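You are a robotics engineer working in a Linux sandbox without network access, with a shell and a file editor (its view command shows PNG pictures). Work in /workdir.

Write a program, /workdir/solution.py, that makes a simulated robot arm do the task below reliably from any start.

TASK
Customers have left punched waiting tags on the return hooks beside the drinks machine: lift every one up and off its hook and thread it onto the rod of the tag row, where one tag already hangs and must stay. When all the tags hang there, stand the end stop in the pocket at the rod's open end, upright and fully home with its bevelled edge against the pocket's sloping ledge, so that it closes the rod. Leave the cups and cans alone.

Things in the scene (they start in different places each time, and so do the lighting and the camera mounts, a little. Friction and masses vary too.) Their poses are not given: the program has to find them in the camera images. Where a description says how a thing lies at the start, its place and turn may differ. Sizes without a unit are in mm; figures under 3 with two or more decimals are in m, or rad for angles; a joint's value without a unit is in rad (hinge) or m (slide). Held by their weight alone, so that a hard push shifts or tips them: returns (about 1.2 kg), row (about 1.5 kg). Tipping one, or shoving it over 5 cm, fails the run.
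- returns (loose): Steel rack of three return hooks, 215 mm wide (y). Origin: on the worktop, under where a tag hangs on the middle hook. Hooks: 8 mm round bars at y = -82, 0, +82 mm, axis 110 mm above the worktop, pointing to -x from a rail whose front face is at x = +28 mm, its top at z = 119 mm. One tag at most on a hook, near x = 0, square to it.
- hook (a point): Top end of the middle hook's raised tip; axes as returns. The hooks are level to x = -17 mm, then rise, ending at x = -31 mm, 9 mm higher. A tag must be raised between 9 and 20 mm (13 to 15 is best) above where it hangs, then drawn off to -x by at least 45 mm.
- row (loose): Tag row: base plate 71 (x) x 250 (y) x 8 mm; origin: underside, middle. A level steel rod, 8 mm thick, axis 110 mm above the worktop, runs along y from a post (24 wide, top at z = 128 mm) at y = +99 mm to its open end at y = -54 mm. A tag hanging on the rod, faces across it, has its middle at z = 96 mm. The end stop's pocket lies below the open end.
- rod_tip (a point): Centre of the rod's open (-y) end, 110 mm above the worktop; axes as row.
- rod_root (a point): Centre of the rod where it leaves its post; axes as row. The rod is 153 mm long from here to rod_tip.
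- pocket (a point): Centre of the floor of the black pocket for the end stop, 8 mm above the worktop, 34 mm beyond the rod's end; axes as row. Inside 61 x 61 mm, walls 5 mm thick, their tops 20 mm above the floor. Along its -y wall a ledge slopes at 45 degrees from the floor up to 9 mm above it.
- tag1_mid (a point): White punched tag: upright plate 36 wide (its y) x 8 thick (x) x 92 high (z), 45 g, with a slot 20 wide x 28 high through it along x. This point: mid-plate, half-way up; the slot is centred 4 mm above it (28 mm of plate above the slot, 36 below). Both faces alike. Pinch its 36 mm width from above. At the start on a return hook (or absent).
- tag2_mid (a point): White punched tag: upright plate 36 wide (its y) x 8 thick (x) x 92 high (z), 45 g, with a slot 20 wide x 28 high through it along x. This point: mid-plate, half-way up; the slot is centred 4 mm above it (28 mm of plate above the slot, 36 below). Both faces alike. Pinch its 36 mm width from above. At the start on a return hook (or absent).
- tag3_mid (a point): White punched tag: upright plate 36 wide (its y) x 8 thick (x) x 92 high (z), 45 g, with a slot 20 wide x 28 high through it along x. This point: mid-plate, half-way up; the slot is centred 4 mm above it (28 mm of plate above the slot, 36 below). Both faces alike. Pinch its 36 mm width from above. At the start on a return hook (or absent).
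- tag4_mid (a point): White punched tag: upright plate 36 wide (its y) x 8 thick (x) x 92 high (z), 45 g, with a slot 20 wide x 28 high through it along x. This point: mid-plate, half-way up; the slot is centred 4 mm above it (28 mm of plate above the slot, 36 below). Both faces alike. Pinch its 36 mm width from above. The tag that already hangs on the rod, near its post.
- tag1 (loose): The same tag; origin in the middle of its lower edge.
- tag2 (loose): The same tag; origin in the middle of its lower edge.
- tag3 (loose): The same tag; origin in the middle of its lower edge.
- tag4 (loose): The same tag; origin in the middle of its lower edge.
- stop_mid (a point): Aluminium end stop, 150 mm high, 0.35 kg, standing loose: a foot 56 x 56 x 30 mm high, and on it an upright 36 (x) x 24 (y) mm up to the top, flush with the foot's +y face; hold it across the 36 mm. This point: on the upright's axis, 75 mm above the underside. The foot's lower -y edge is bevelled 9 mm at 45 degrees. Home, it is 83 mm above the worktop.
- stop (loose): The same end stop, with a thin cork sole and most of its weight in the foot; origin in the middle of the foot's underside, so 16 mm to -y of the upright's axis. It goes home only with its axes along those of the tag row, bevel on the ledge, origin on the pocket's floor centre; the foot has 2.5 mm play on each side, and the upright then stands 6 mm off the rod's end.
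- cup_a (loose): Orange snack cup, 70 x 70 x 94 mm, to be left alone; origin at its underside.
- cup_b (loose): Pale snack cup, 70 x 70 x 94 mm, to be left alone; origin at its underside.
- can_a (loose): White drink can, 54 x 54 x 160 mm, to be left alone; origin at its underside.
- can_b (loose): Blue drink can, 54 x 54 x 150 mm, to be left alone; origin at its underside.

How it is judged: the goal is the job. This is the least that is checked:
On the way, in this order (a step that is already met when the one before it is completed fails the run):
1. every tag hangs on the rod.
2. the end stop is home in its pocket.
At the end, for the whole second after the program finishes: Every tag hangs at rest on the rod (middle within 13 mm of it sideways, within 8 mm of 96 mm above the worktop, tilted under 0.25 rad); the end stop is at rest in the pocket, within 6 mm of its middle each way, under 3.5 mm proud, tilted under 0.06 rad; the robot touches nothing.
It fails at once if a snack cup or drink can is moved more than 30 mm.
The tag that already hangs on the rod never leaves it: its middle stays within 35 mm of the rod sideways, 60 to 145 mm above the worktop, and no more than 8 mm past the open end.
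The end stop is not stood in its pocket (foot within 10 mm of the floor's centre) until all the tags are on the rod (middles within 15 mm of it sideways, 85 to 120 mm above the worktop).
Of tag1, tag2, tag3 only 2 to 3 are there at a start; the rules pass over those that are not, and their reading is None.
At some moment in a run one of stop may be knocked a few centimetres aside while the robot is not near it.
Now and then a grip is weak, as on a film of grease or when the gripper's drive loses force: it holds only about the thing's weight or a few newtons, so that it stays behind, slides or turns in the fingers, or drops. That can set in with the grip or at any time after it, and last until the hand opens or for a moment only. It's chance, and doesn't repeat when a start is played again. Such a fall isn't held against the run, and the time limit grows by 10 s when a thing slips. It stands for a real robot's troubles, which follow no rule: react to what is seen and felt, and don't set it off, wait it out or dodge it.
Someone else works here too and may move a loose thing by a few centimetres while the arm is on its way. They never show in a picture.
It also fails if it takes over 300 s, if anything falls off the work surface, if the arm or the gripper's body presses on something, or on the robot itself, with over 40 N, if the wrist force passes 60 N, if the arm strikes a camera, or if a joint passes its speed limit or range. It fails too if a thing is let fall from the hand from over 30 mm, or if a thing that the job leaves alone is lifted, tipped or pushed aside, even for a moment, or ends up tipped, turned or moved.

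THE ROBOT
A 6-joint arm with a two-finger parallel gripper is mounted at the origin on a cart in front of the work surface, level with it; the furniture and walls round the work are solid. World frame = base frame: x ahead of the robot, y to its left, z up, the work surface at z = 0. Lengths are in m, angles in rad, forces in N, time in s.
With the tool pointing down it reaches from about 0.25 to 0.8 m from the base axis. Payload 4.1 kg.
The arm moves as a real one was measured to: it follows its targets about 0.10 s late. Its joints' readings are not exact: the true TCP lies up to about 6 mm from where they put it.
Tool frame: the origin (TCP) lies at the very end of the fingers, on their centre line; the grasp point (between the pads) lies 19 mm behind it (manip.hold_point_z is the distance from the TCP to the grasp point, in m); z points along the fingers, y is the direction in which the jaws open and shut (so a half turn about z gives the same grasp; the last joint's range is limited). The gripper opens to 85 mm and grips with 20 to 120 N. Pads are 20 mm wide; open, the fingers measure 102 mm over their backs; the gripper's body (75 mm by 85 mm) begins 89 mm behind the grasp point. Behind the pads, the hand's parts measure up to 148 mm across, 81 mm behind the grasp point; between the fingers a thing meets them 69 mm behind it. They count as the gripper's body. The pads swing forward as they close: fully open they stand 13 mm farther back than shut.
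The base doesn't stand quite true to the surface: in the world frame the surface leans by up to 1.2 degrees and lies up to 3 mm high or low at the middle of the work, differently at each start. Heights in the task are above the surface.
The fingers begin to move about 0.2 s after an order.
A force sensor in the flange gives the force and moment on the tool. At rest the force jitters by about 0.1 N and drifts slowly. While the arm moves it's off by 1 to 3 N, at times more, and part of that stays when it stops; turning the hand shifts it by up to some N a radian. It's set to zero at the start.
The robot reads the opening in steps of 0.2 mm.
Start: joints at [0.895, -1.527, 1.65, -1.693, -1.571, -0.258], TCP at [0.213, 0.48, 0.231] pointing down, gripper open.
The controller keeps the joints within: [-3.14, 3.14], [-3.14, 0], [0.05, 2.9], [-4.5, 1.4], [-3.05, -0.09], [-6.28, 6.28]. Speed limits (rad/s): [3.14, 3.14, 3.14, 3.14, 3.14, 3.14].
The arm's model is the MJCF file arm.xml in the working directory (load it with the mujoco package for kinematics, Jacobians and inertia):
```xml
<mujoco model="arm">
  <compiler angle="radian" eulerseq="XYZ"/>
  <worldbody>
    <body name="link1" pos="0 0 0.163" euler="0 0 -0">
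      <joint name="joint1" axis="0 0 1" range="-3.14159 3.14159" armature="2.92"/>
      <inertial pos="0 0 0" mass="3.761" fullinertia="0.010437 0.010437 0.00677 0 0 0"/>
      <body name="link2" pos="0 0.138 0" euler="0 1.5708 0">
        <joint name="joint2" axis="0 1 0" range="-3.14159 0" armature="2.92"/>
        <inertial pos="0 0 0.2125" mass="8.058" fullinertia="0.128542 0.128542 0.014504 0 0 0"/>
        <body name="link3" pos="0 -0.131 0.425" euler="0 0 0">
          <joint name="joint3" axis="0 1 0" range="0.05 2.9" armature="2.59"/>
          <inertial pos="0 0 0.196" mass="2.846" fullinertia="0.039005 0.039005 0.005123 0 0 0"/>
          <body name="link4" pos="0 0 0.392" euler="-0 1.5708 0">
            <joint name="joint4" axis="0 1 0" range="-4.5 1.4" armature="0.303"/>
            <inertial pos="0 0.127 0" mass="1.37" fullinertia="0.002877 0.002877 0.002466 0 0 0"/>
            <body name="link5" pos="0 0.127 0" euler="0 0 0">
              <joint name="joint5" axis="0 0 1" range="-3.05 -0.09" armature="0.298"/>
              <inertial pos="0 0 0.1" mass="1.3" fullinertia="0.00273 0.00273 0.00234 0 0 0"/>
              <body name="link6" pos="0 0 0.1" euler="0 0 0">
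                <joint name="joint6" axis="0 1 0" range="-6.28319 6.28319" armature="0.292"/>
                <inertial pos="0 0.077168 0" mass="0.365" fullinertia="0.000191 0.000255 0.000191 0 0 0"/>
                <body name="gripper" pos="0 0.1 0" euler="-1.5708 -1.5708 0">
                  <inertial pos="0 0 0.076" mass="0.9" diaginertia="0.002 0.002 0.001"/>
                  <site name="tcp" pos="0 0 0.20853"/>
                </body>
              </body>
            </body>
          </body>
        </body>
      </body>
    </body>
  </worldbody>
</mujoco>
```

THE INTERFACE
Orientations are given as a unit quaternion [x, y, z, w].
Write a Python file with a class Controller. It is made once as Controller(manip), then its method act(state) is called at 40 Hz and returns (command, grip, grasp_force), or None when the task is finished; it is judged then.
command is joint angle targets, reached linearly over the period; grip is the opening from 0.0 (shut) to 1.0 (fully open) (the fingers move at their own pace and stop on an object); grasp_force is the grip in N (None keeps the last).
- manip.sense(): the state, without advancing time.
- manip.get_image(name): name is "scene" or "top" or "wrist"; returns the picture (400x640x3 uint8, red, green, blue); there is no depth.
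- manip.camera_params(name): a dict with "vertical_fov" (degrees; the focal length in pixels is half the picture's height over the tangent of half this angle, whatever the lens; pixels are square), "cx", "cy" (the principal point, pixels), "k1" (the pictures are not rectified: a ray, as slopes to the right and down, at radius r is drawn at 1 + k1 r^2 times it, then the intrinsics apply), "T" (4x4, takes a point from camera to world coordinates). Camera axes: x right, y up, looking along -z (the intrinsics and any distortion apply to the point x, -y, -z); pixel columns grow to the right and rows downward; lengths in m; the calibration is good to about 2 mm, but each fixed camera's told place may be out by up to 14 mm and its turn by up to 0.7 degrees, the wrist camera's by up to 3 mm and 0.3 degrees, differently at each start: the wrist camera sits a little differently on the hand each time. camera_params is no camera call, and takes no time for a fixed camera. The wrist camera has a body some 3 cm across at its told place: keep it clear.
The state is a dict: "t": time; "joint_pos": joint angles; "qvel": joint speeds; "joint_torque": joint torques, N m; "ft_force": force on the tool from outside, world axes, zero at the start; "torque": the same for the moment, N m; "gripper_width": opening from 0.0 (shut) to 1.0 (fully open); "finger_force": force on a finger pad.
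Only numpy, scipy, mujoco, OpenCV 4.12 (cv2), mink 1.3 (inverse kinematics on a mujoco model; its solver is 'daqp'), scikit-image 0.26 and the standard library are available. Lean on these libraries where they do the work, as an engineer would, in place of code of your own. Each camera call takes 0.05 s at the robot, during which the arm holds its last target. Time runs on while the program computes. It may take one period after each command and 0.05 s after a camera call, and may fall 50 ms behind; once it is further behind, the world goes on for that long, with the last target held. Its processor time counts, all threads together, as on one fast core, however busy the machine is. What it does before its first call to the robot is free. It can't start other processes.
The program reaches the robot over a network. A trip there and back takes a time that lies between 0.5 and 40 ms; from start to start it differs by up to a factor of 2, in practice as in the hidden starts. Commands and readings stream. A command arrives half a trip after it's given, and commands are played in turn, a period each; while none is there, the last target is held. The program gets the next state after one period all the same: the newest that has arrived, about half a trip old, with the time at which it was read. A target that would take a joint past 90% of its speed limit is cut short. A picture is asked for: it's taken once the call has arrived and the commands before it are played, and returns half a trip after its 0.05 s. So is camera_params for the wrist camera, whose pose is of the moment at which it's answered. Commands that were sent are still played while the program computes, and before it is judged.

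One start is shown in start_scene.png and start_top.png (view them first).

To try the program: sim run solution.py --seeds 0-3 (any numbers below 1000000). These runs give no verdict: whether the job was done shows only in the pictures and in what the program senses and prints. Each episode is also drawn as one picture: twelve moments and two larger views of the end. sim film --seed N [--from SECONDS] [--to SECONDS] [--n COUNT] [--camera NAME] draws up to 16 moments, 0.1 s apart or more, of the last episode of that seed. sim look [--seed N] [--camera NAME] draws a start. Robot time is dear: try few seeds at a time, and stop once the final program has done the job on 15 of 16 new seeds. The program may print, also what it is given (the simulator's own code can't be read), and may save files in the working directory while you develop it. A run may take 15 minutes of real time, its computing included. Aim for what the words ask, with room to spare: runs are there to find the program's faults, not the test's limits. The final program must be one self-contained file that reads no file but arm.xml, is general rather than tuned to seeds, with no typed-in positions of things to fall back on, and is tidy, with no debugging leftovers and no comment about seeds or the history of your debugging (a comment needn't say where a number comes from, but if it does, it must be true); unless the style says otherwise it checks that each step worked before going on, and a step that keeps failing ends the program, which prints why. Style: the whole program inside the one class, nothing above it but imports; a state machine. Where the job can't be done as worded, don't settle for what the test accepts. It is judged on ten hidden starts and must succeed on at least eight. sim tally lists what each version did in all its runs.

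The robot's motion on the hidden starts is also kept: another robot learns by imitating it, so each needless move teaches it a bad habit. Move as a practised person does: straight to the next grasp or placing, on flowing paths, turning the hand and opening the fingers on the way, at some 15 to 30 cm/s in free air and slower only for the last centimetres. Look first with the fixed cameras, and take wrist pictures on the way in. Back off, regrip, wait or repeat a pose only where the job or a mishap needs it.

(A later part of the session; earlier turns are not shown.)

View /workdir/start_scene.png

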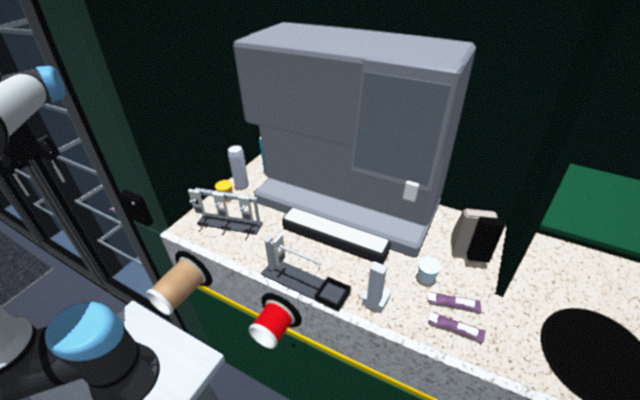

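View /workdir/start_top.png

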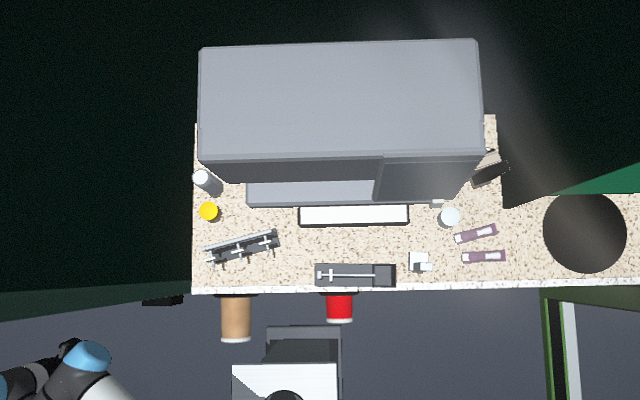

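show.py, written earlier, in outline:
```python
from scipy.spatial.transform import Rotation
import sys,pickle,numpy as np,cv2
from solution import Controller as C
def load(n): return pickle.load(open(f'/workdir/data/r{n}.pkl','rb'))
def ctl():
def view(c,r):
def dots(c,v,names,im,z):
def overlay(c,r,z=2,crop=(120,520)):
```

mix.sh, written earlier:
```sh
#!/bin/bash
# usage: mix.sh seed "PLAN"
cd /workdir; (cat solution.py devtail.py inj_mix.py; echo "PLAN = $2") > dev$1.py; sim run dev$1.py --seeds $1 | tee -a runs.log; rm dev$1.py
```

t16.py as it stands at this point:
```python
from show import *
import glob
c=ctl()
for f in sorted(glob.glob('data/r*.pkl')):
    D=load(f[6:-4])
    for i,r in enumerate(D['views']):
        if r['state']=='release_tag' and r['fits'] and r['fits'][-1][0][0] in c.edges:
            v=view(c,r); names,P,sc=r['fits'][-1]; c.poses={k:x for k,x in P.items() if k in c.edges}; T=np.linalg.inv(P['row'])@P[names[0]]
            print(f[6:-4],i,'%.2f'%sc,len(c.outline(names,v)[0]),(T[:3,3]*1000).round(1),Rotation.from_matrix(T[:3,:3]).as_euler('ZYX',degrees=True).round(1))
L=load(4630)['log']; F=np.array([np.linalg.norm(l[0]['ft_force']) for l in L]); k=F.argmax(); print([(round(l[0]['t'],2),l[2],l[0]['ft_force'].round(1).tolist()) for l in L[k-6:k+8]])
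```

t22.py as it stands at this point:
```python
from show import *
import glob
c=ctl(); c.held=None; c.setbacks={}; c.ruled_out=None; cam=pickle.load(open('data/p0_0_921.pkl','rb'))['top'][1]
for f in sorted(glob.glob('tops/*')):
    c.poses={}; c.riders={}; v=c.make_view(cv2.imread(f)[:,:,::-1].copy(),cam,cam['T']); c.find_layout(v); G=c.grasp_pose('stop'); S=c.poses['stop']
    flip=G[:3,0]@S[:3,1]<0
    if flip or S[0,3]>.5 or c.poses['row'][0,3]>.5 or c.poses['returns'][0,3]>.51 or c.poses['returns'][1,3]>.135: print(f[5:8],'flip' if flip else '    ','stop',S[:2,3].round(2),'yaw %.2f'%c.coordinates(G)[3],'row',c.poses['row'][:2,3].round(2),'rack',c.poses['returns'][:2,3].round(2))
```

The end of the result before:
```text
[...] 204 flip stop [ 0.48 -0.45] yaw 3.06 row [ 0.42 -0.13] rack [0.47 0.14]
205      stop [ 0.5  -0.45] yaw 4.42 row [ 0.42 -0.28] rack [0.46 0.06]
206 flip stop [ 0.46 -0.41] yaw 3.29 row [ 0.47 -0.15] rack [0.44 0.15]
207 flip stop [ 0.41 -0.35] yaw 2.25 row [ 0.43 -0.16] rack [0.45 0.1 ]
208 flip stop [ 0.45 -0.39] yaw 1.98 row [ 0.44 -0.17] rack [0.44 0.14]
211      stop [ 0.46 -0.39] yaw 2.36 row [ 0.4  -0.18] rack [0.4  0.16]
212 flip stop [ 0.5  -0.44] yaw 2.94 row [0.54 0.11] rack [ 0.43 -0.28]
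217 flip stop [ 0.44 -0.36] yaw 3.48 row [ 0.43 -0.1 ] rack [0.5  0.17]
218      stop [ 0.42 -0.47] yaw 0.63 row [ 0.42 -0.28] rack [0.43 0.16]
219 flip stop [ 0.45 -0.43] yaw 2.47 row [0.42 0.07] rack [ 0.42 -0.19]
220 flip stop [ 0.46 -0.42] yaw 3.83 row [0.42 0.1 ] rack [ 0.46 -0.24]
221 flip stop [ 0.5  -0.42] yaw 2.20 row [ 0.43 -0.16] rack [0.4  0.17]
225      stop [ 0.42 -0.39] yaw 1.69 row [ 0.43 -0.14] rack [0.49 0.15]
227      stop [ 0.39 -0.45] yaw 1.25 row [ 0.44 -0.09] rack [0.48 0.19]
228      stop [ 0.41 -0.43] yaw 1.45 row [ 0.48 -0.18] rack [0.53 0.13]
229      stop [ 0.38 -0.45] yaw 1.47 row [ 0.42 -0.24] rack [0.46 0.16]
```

```bash
cd /workdir && for s in 227 170 179 228; do ./mix.sh $s "[]" > o$s & done; wait; for s in 227 170 179 228; do grep -v "  v[0-9]* \|>>\|INJECT" o$s; done
```

```text
seed 227: ran (27.72 s, 0.49 s of it while the program computed)
  peaks (forces smoothed over 0.04 s; joint_speed as a share of its limit): {'wrist_N': 16.08, 'joint_speed': 0.76}; upsets: ['stop was moved 24 mm at 19.3 s']
  printed:
    Done at 26.1 s: 2 tags threaded and the stop is home.
    saved /workdir/data/r6421.pkl
seed 227 drawn, picture: /workdir/pics/film_65_227.png
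1 run
seed 170: ran (38.35 s, 0.51 s of it while the program computed)
  peaks (forces smoothed over 0.04 s; joint_speed as a share of its limit): {'wrist_N': 13.36, 'joint_speed': 0.74}
  printed:
    Done at 36.8 s: 3 tags threaded and the stop is home.
    saved /workdir/data/r6416.pkl
seed 170 drawn, picture: /workdir/pics/film_63_170.png
1 run
seed 179: ran (45.71 s, 1.42 s of it while the program computed)
  peaks (forces smoothed over 0.04 s; joint_speed as a share of its limit): {'wrist_N': 21.34, 'joint_speed': 0.76}
  printed:
    31.7 s, stop: the row is not in sight
    37.7 s, stop: it caught on the pocket
    39.1 s, stop: it caught on the pocket
    40.6 s, stop: it caught on the pocket
    42.4 s, stop: it caught on the pocket
    Giving up after 5 times, stop: it caught on the pocket
    saved /workdir/data/r6420.pkl
seed 179 drawn, picture: /workdir/pics/film_62_179.png
1 run
seed 228: stopped at 2.18 s: the arm or the gripper's body pressed on something with over 40 N (gripper body on trim_4_c0) (2.18 s, 0.23 s of it while the program computed)
  peaks (forces smoothed over 0.04 s; joint_speed as a share of its limit): {'wrist_N': 51.62, 'joint_speed': 0.77}
  printed:
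seed 228 drawn, picture: /workdir/pics/film_64_228.png
1 run
```

```bash
cd /workdir && cat o228 | cut -c1-130; python3 show.py 6420 | tail -45; python3 show.py 6421 | head -24
```

View /workdir/pics/film_64_228.png

```text
seed 228: stopped at 2.18 s: the arm or the gripper's body pressed on something with over 40 N (gripper body on trim_4_c0) (2.18 s
  peaks (forces smoothed over 0.04 s; joint_speed as a share of its limit): {'wrist_N': 51.62, 'joint_speed': 0.77}
  printed:
    0.02 >> survey None
    0.04    v0 row score 0.69 world [498.6 -173.1 0.0] [9.6 0.1 0.0] 64 ms
    0.04    v0 returns score 0.72 world [543.6 138.8 0.1] [-21.2 -0.0 -0.0] 48 ms
    0.04    v0 stop score 0.69 world [434.0 -435.5 -0.0] [-4.4 -0.0 0.0] 56 ms
    0.04    v1 returns score 0.72 world [543.4 138.1 3.3] [-21.2 -0.2 -0.1] 8 ms
    0.04    v1 left tag score 0.53 returns [6.7 82.4 96.0] [-1.0 -0.4 0.1] 4 ms
    0.04    v1 middle tag score 0.48 returns [-10.2 0.9 96.1] [-2.0 0.6 -0.3] 4 ms
    0.04    v1 right tag score 0.55 returns [0.7 -82.3 96.0] [1.2 -0.6 0.1] 4 ms
    0.04    v1 returns score 0.56 world [544.5 142.6 -3.8] [-21.1 -0.1 -0.3] 20 ms
    0.04    v1 left tag score 0.24 returns [-12.1 83.7 96.2] [-1.7 0.5 -0.1] 4 ms
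    0.04    v1 middle tag score 0.18 returns [-3.1 1.2 96.1] [-3.1 -1.4 -0.3] 4 ms
    0.04    v1 right tag score 0.42 returns [2.0 -82.9 95.9] [-1.2 0.4 0.0] 4 ms
    0.50    v2 left finger score 0.56 hand [2.7 43.7 17.3] [-0.0 0.0 180.0] 4 ms
    1.43 >> reach_tag left tag
seed 228 drawn, picture: /workdir/pics/film_64_228.png
1 run
25.42    v16 row score 0.73 world [488.5 -220.0 -2.4] [8.7 1.2 -1.8] 8 ms
25.42    v16 right tag score 0.63 hand [-0.6 -0.1 -8.6] [-179.5 0.2 0.0] 4 ms
25.42    v16 right tag score 0.63 hand [-0.6 -0.1 -8.6] [-179.5 0.2 0.0] 20 ms
26.02 >> release_tag right tag
26.45    v17 right tag score 0.63 row [-0.1 -12.5 96.5] [-90.3 0.7 0.1] 8 ms
26.85 >> reach_stop stop
28.76    v18 stop score 0.62 world [518.3 -458.8 0.2] [-30.0 0.4 -1.3] 24 ms
28.76 >> grasp stop
29.78 >> lift_stop stop
30.26    v19 stop score 0.60 hand [15.5 -0.2 -104.5] [90.0 -0.1 -0.7] 4 ms
30.26    v19 stop score 0.61 hand [15.1 -0.3 -106.5] [89.9 0.2 -0.1] 20 ms
30.26 >> bring_stop stop
31.74    v20 row score 0.28 world [487.2 -220.3 -2.6] [9.3 1.3 -1.8] 19 ms
31.74    v20 row score 0.19 world [491.1 -143.8 -4.8] [-5.2 0.7 -2.0] 156 ms
31.74 >> survey_again stop
33.16    v21 row score 0.72 world [500.0 -226.4 0.0] [8.4 0.0 0.0] 56 ms
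33.16    v21 returns score 0.78 world [494.6 117.0 0.1] [-20.3 -0.0 -0.1] 48 ms
33.16 >> bring_stop stop
34.62    v22 row score 0.23 world [492.9 -222.8 0.0] [8.9 0.1 0.0] 19 ms
34.62    v22 row score 0.39 world [533.1 -176.6 0.5] [-0.6 -0.2 0.0] 164 ms
34.62    v22 stop score 0.49 hand [15.6 0.1 -103.3] [90.0 -0.0 -0.4] 4 ms
34.62    v22 stop score 0.49 hand [15.6 0.1 -103.3] [90.0 -0.0 -0.4] 20 ms
36.08 >> seat_stop stop
36.24    v23 row score 0.51 world [534.6 -182.7 0.6] [-0.8 -0.2 0.0] 8 ms
36.24    v23 stop score 0.41 hand [15.6 -0.0 -102.9] [89.9 0.0 -0.3] 4 ms
36.24    v23 stop score 0.41 hand [15.6 -0.0 -102.9] [89.9 0.0 -0.3] 20 ms
36.24    v23 stop score 0.41 hand [15.6 -0.0 -102.9] [89.9 0.0 -0.3] 64 ms
37.66 >> seat_stop stop
37.82    v24 row score 0.59 world [534.6 -194.8 0.6] [-0.7 -0.2 0.0] 8 ms
37.82    v24 stop score 0.49 hand [15.4 -0.2 -103.2] [90.0 0.1 -0.3] 4 ms
37.82    v24 stop score 0.49 hand [15.4 -0.2 -104.0] [90.0 0.0 -0.4] 16 ms
39.09 >> seat_stop stop
39.24    v25 row score 0.42 world [534.6 -216.0 0.7] [-0.8 -0.2 0.0] 9 ms
39.24    v25 stop score 0.47 hand [15.4 -0.4 -103.3] [89.9 0.1 -0.3] 3 ms
39.24    v25 stop score 0.47 hand [15.4 -0.4 -103.3] [89.9 0.1 -0.3] 20 ms
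40.62 >> seat_stop stop
40.77    v26 row score 0.42 world [534.6 -237.3 0.9] [-0.8 -0.2 -0.0] 8 ms
40.77    v26 stop score 0.45 hand [15.3 -0.4 -104.7] [90.0 0.3 0.0] 4 ms
40.77    v26 stop score 0.45 hand [15.3 -0.3 -106.7] [90.1 0.1 -0.3] 20 ms
40.77    v26 stop score 0.45 hand [15.3 -0.3 -106.7] [90.1 0.1 -0.3] 72 ms
42.42 >> seat_stop stop
42.58    v27 row score 0.55 world [534.7 -252.2 0.9] [-0.8 -0.2 -0.0] 8 ms
42.58    v27 stop score 0.44 hand [15.0 -0.7 -105.0] [90.0 0.4 0.1] 4 ms
42.58    v27 stop score 0.44 hand [14.9 -0.5 -107.7] [90.1 0.1 -0.3] 20 ms
42.58    v27 stop score 0.44 hand [14.9 -0.7 -104.3] [89.9 0.4 0.3] 72 ms
0.03 >> survey None
0.05    v0 row score 0.63 world [471.6 -118.5 0.1] [-4.7 0.1 0.0] 52 ms
0.05    v0 returns score 0.71 world [508.7 160.9 0.1] [-18.2 0.0 -0.0] 44 ms
0.05    v0 stop score 0.67 world [410.6 -494.3 -0.0] [-16.1 0.0 0.0] 76 ms
0.05    v1 returns score 0.74 world [508.8 160.3 2.1] [-18.2 -0.1 -0.1] 8 ms
0.05    v1 left tag score 0.46 returns [-2.5 81.7 96.0] [0.4 0.7 0.1] 4 ms
0.05    v1 middle tag score 0.61 returns [-2.3 -0.1 96.0] [0.2 -0.1 0.0] 4 ms
0.05    v1 right tag score 0.47 returns [-6.6 -81.5 96.0] [5.8 -0.2 0.1] 0 ms
0.05    v1 returns score 0.51 world [515.5 158.7 -3.6] [-18.4 -0.4 -0.4] 16 ms
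0.05    v1 left tag score 0.28 returns [11.3 80.3 95.8] [-1.3 -0.3 0.1] 4 ms
0.05    v1 middle tag score 0.31 returns [-3.7 -0.9 95.9] [-0.1 -0.0 0.5] 7 ms
0.05    v1 right tag score 0.42 returns [5.6 -83.1 95.9] [-2.6 0.6 0.2] 1 ms
0.55    v2 left finger score 0.56 hand [-0.0 40.9 15.4] [-0.0 0.0 180.0] 4 ms
1.52 >> reach_tag middle tag
3.12    v3 returns score 0.49 world [524.3 164.5 7.2] [-17.9 -0.6 0.6] 28 ms
3.12    v3 left tag score 0.16 returns [18.9 78.4 96.1] [0.2 -1.6 -1.6] 4 ms
3.12    v3 left tag score 0.26 returns [-15.4 89.7 99.1] [-10.4 4.2 21.4] 24 ms
3.12    v3 middle tag score 0.59 returns [-2.2 -0.1 96.0] [0.3 0.2 0.2] 4 ms
3.12    v3 right tag score 0.62 returns [6.1 -82.6 96.0] [-0.4 0.2 -0.3] 4 ms
3.12 >> grasp middle tag
4.30 >> unhook middle tag
4.75    v4 middle tag score 0.53 hand [0.5 0.0 -3.1] [-179.9 0.1 0.3] 4 ms
4.75    v4 middle tag score 0.56 hand [1.0 0.2 -2.1] [179.9 -0.0 0.4] 20 ms
5.17 >> bring_tag middle tag
```

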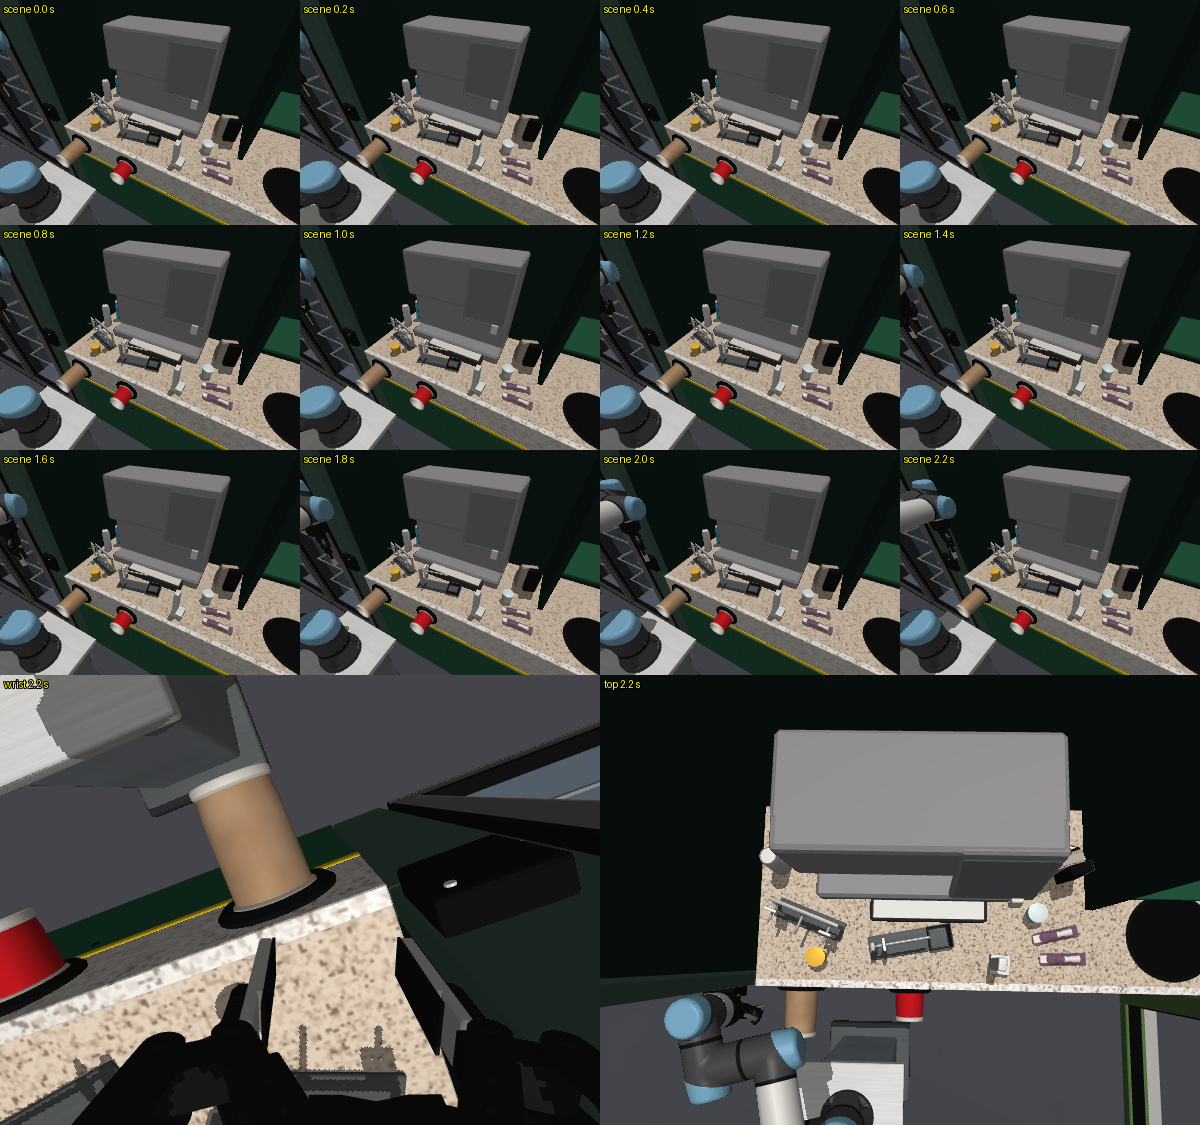

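```bash
cd /workdir && cat > t23.py <<'E'
from show import *
import glob
c=ctl(); ims=[]
for f in sorted(glob.glob('data/r*.pkl')):
    D=load(f[6:-4]); best=None
    for r in D['views'][3:]:
        if r['state'] in('reach_tag','find_tag','bring_tag') and r['fits']:
            v=view(c,r); H=v['hand']; q=c.project(v,np.array([.37,.29,0]))
            if 20<q[0]<620 and 20<q[1]<380 and (best is None or H[1,3]>best[0]): best=(H[1,3],r,v)
    if not best or best[0]<.05: continue
    _,r,v=best; P=r['fits'][-1][1]; z=min(P['row'][2,3],P['returns'][2,3])
    x,y=np.meshgrid(np.arange(.56,.30,-.001),np.arange(.36,.16,-.001),indexing='ij')
    im=c.sample(v['image'],c.project(v,np.dstack([x,y,x*0+z])))[:,:,::-1]; im=(255*(im/255)**.55).astype(np.uint8).copy()
    for Y in (.28,.30): cv2.line(im,(int((.36-Y)*1000),0),(int((.36-Y)*1000),260),(0,0,255),1)
    cv2.line(im,(0,200),(200,200),(0,0,255),1); cv2.putText(im,f[6:-4]+' %.3f'%best[0],(2,14),0,.5,(0,255,255),1); ims.append(im)
sheet(ims,9,'a0.png')
E
python3 t23.py; sim look --seed 228 --camera wrist; python3 show.py 6420 19 20 22 23 24 27; cp a0.png a1.png; python3 t23.py
```

View /workdir/a0.png

View /workdir/a1.png

```text
picture: /workdir/pics/look_150.png
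```

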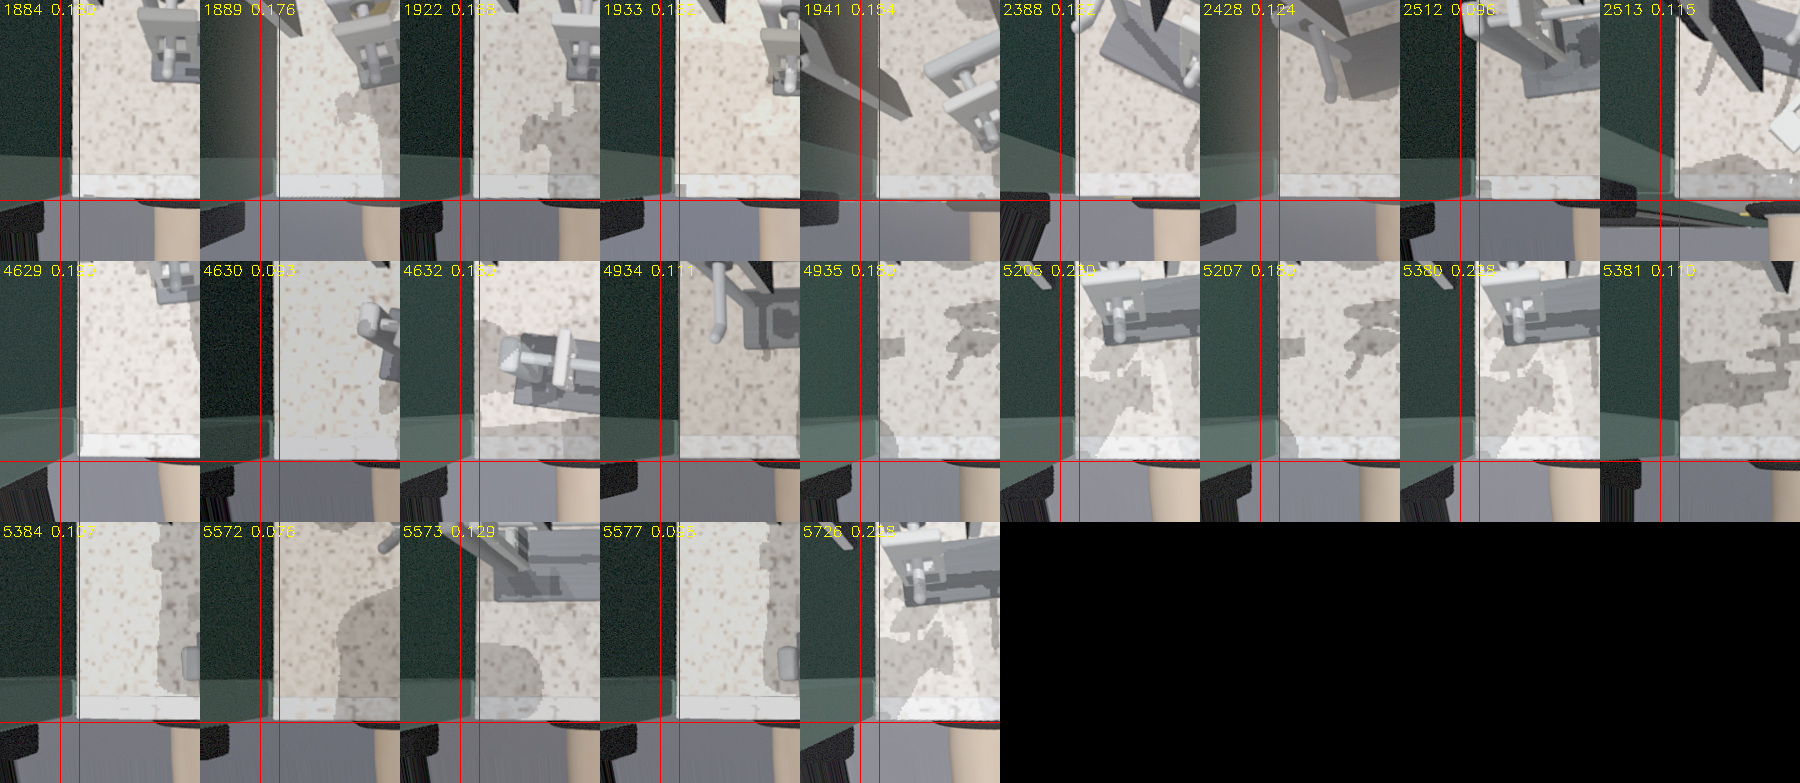

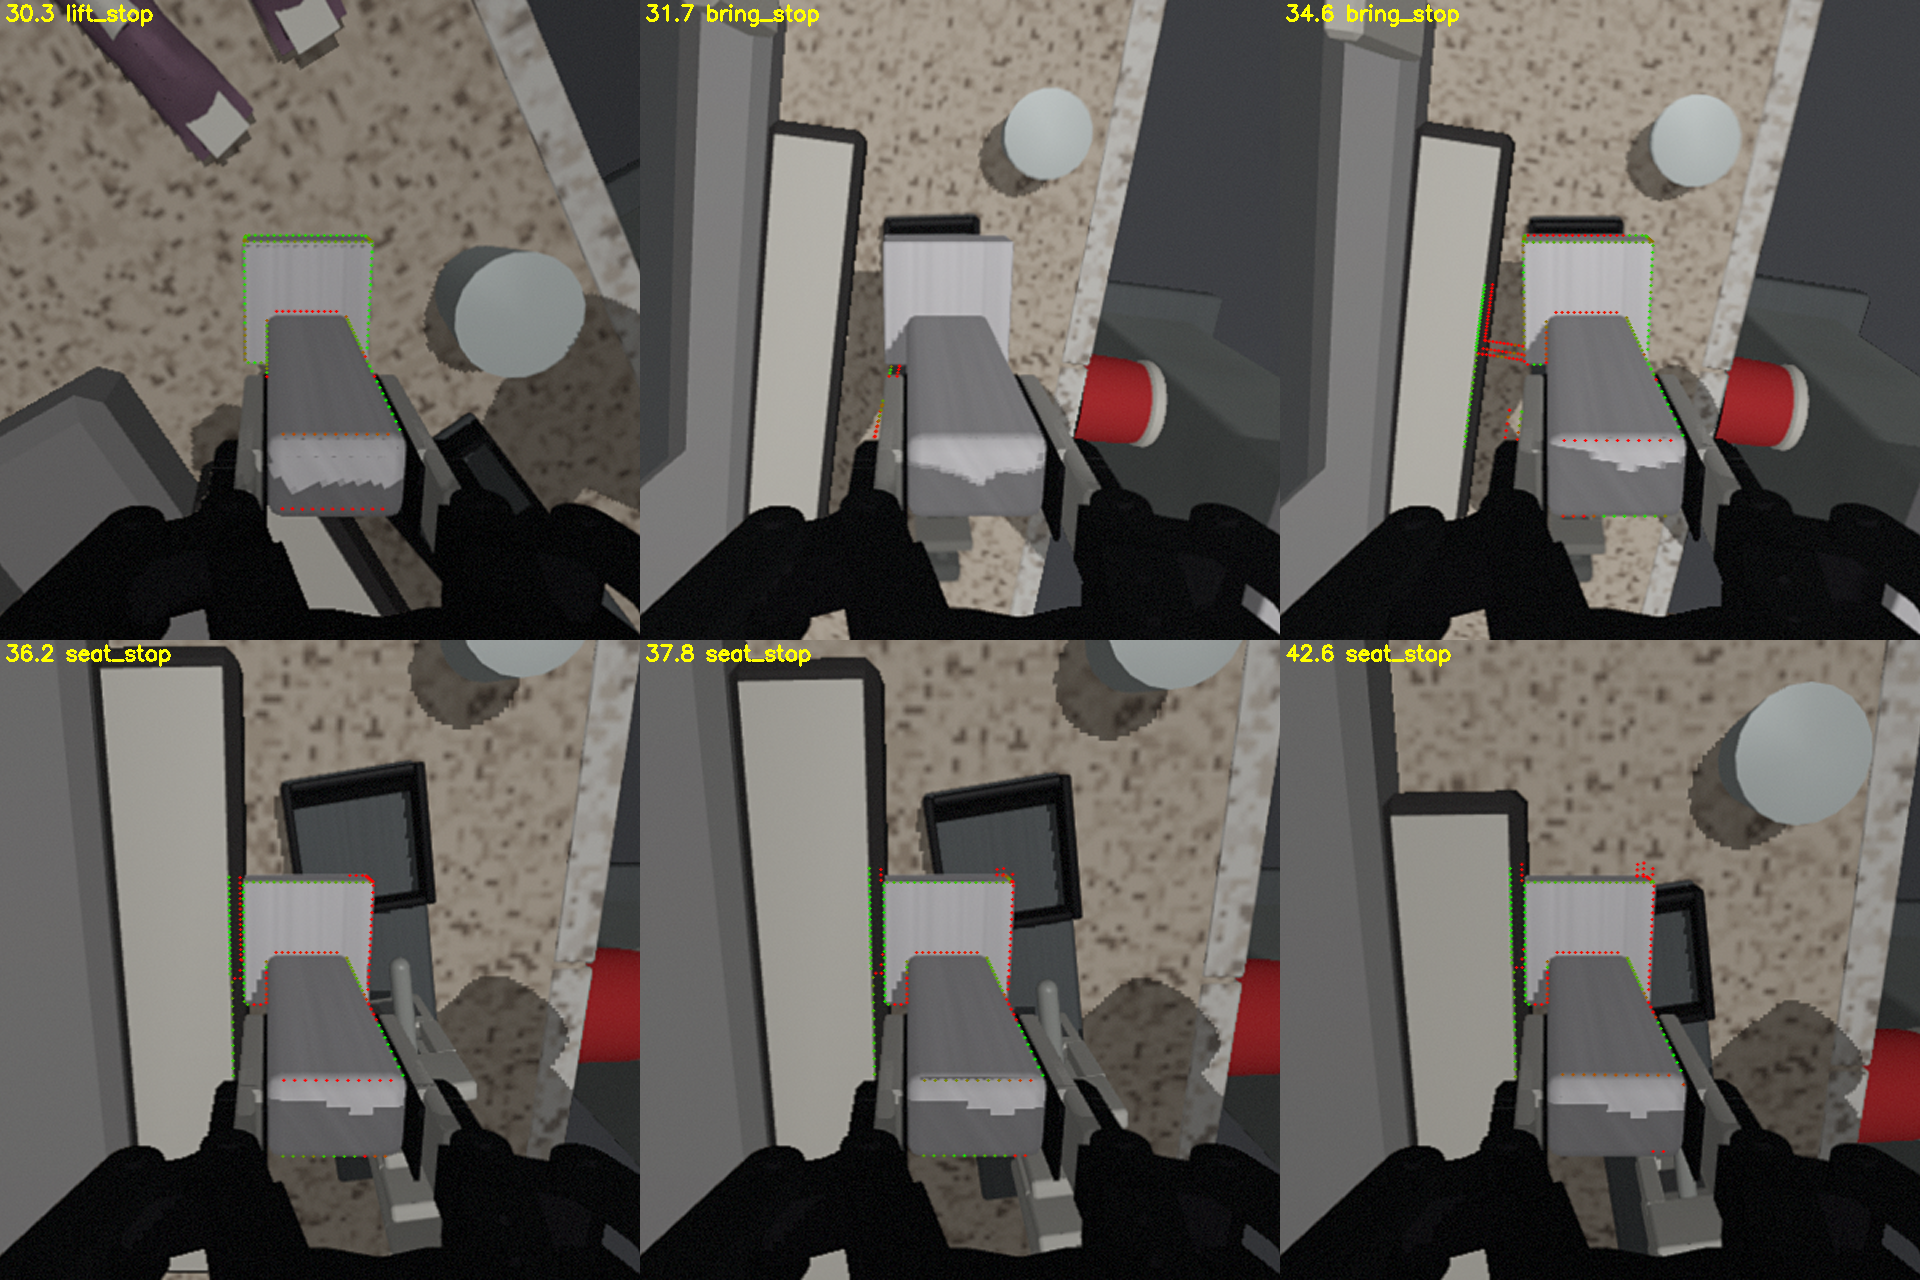

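```bash
cd /workdir && cat > t24.py <<'E'
from show import *
import glob,collections
c=ctl(); R=collections.defaultdict(list)
for f in sorted(glob.glob('data/r*.pkl')):
    D=load(f[6:-4])
    for i,r in enumerate(D['views']):
        if not all(k in c.edges for k in r['before']): continue
        for names,P,sc in r['fits']:
            if names[0] in('row','returns','stop') and names[0]!=r['held'] and r['state']!='survey' and sc>.3:
                c.poses=dict(P); flip=r['held']=='stop' and r['in_hand'][0,1]<0
                n=len(c.outline(names,view(c,r))[0]); R[(r['state'],names[0],bool(flip))].append((n,sc))
                if flip: print(f,i,r['state'],n,round(sc,2))
for k,v in sorted(R.items()): v=np.array(v); print(k,len(v),v.min(0),np.median(v,0))
E
python3 t24.py
cat > t25.py <<'E'
from show import *
import glob
c=ctl(); c.held=None; c.setbacks={}; c.ruled_out=None; cam=pickle.load(open('data/p0_0_921.pkl','rb'))['top'][1]; out=[]
for f in sorted(glob.glob('tops/*')):
    c.poses={}; c.riders={}; v=c.make_view(cv2.imread(f)[:,:,::-1].copy(),cam,cam['T']); c.find_layout(v); K=c.poses['returns']
    def edge(p0,d):
        s=np.arange(-.05,.05,.001); P=p0+s[:,None]*d; g=c.sample(v['image'],c.project(v,P[None]))[0].mean(1); return s[np.argmax(g[2:]-g[:-2])+1]
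    ey=np.median([.283-edge(np.array([x,.283,0]),np.array([0,-1,0.])) for x in np.arange(.37,.5,.01)])
    ex=np.median([.362+edge(np.array([.362,y,0]),np.array([1,0,0.])) for y in np.arange(0,.27,.01)])
    h=c.on_hook('left tag')[:2,3]-[ex-.362,ey-.283]; yaw=np.arctan2(K[1,0],K[0,0])
    if h[1]>.19: out.append((int(f[5:8]),*h,yaw,*(h-.05*K[:2,0])))
np.set_printoptions(precision=3); o=np.array(out); print(o[np.argsort(-o[:,2])])
E
python3 t25.py
```

```bash
cd /workdir && python3 - <<'E'
from show import *
D=load(6416); ims=[]; c=ctl()
for r in D['views'][3:]:
    if r['pose'][1,3]>.12 and len(ims)<4 and r['state'] in ('release_tag','bring_tag','seat_stop'): print(r['state'],r['pose'][:3,3]); ims.append((255*(r['im'][:,:,::-1]/255.)**.4).astype(np.uint8))
r=load(4630)['views'][15]; print(r['pose'][:3,3]); ims.append((255*(r['im'][:,:,::-1]/255.)**.4).astype(np.uint8))
ims.append((255*(D['views'][1]['im'][:,:,::-1]/255.)**.4).astype(np.uint8))
sheet(ims,3,'a0.png')
E
```

View /workdir/a0.png

```text
data/r2428.pkl 15 seat_stop 45 0.68
data/r6420.pkl 21 survey_again 295 0.72
data/r6420.pkl 21 survey_again 409 0.78
data/r6420.pkl 22 bring_stop 98 0.39
data/r6420.pkl 23 seat_stop 53 0.51
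data/r6420.pkl 24 seat_stop 44 0.59
data/r6420.pkl 25 seat_stop 71 0.42
data/r6420.pkl 26 seat_stop 68 0.42
data/r6420.pkl 27 seat_stop 48 0.55
('bring_stop', 'row', False) 5 [203.     0.63] [273.     0.75]
('bring_stop', 'row', True) 1 [98.    0.39] [98.    0.39]
('bring_tag', 'row', False) 45 [99.    0.53] [355.     0.69]
('check_rod', 'row', False) 6 [455.     0.67] [457.     0.69]
('find_tag', 'returns', False) 48 [224.     0.57] [338.     0.67]
('find_tag', 'row', False) 47 [171.     0.61] [347.     0.72]
('find_tag', 'stop', False) 9 [162.    0.5] [183.     0.56]
('reach_stop', 'stop', False) 17 [142.     0.42] [152.     0.64]
('reach_tag', 'returns', False) 63 [249.     0.44] [343.     0.57]
('release_stop', 'row', False) 14 [123.     0.47] [191.     0.72]
('release_stop', 'stop', False) 14 [87.    0.45] [125.     0.66]
('seat_stop', 'row', False) 16 [163.     0.53] [192.     0.75]
('seat_stop', 'row', True) 6 [44.    0.42] [50.5   0.53]
('survey_again', 'returns', False) 3 [301.     0.64] [370.     0.69]
('survey_again', 'returns', True) 1 [409.     0.78] [409.     0.78]
('survey_again', 'row', False) 3 [237.    0.7] [337.    0.7]
('survey_again', 'row', True) 1 [295.     0.72] [295.     0.72]
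('survey_again', 'stop', False) 3 [37.    0.62] [165.     0.68]
('thread', 'row', False) 45 [124.     0.53] [257.     0.71]
[[169.      0.509   0.243  -0.114   0.46    0.249]
 [227.      0.548   0.242  -0.314   0.5     0.258]
 [102.      0.52    0.242  -0.192   0.471   0.252]
 [218.      0.46    0.239  -0.232   0.411   0.25 ]
 [146.      0.471   0.238  -0.279   0.423   0.252]
 [120.      0.477   0.235  -0.085   0.427   0.239]
 [229.      0.522   0.235  -0.356   0.476   0.252]
 [221.      0.438   0.234  -0.083   0.388   0.238]
 [139.      0.418   0.231   0.254   0.369   0.219]
 [225.      0.534   0.23   -0.221   0.485   0.241]
 [163.      0.482   0.229   0.23    0.433   0.217]
 [201.      0.475   0.228  -0.157   0.425   0.236]
 [111.      0.414   0.227   0.326   0.367   0.211]
 [217.      0.484   0.224   0.272   0.435   0.211]
 [202.      0.5     0.221  -0.115   0.451   0.227]
 [195.      0.538   0.221   0.007   0.488   0.221]
 [198.      0.455   0.22    0.034   0.405   0.219]
 [105.      0.443   0.22    0.262   0.395   0.207]
 [197.      0.445   0.22    0.183   0.396   0.211]
 [211.      0.404   0.22    0.312   0.356   0.204]
 [226.      0.466   0.219  -0.225   0.417   0.23 ]
 [208.      0.449   0.218  -0.176   0.399   0.227]
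 [135.      0.461   0.217   0.166   0.412   0.209]
 [149.      0.404   0.217   0.563   0.361   0.191]
 [181.      0.469   0.217  -0.244   0.421   0.229]
 [143.      0.496   0.215  -0.196   0.447   0.224]
 [108.      0.42    0.215   0.352   0.373   0.197]
 [153.      0.496   0.214   0.074   0.447   0.21 ]
 [228.      0.574   0.21   -0.404   0.528   0.229]
 [127.      0.467   0.208   0.008   0.417   0.207]
 [206.      0.483   0.208  -0.098   0.433   0.213]
 [179.      0.509   0.207  -0.349   0.462   0.224]
 [137.      0.465   0.207   0.119   0.416   0.201]
 [164.      0.461   0.206  -0.098   0.411   0.211]
 [204.      0.485   0.204   0.119   0.435   0.198]
 [131.      0.533   0.204  -0.182   0.484   0.213]
 [186.      0.445   0.203   0.439   0.399   0.182]
 [112.      0.515   0.202  -0.294   0.467   0.217]
 [133.      0.544   0.201  -0.191   0.495   0.211]
 [119.      0.5     0.201  -0.402   0.453   0.22 ]
 [171.      0.465   0.192  -0.084   0.416   0.196]
 [136.      0.495   0.191  -0.291   0.447   0.205]]
```

```text
bring_tag [0.53 0.13 0.4 ]
release_tag [0.56 0.24 0.28]
bring_tag [0.53 0.12 0.4 ]
release_tag [0.55 0.22 0.28]
[ 0.39 -0.13  0.3 ]
```

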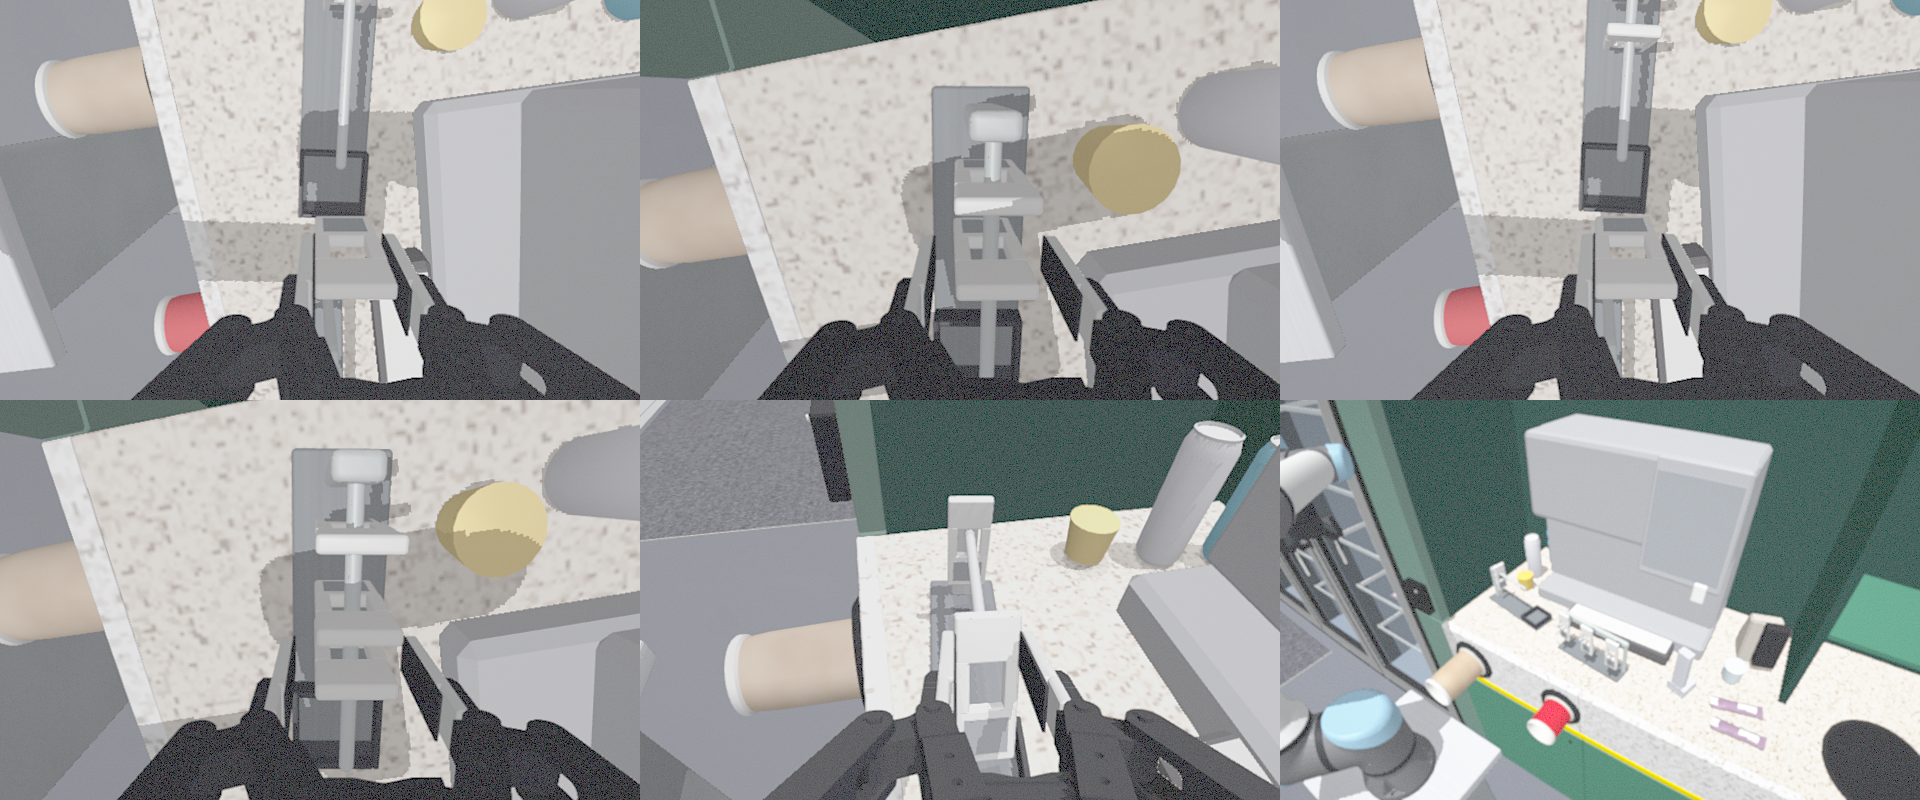

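```bash
cd /workdir && python3 - <<'E'
from show import *
import glob
ims=[]
for n in (218,146,120,221,139,201,111,198,105,197,211,226,208,135,149,181,108,163):
    im=cv2.imread(glob.glob(f'tops/{n}*')[0])[235:325,150:260]; im=cv2.resize(im,None,fx=2.8,fy=2.8,interpolation=cv2.INTER_CUBIC); cv2.putText(im,str(n),(2,20),0,.7,(0,0,255),2); ims.append(im)
sheet(ims,6,'a0.png')
E
```

View /workdir/a0.png

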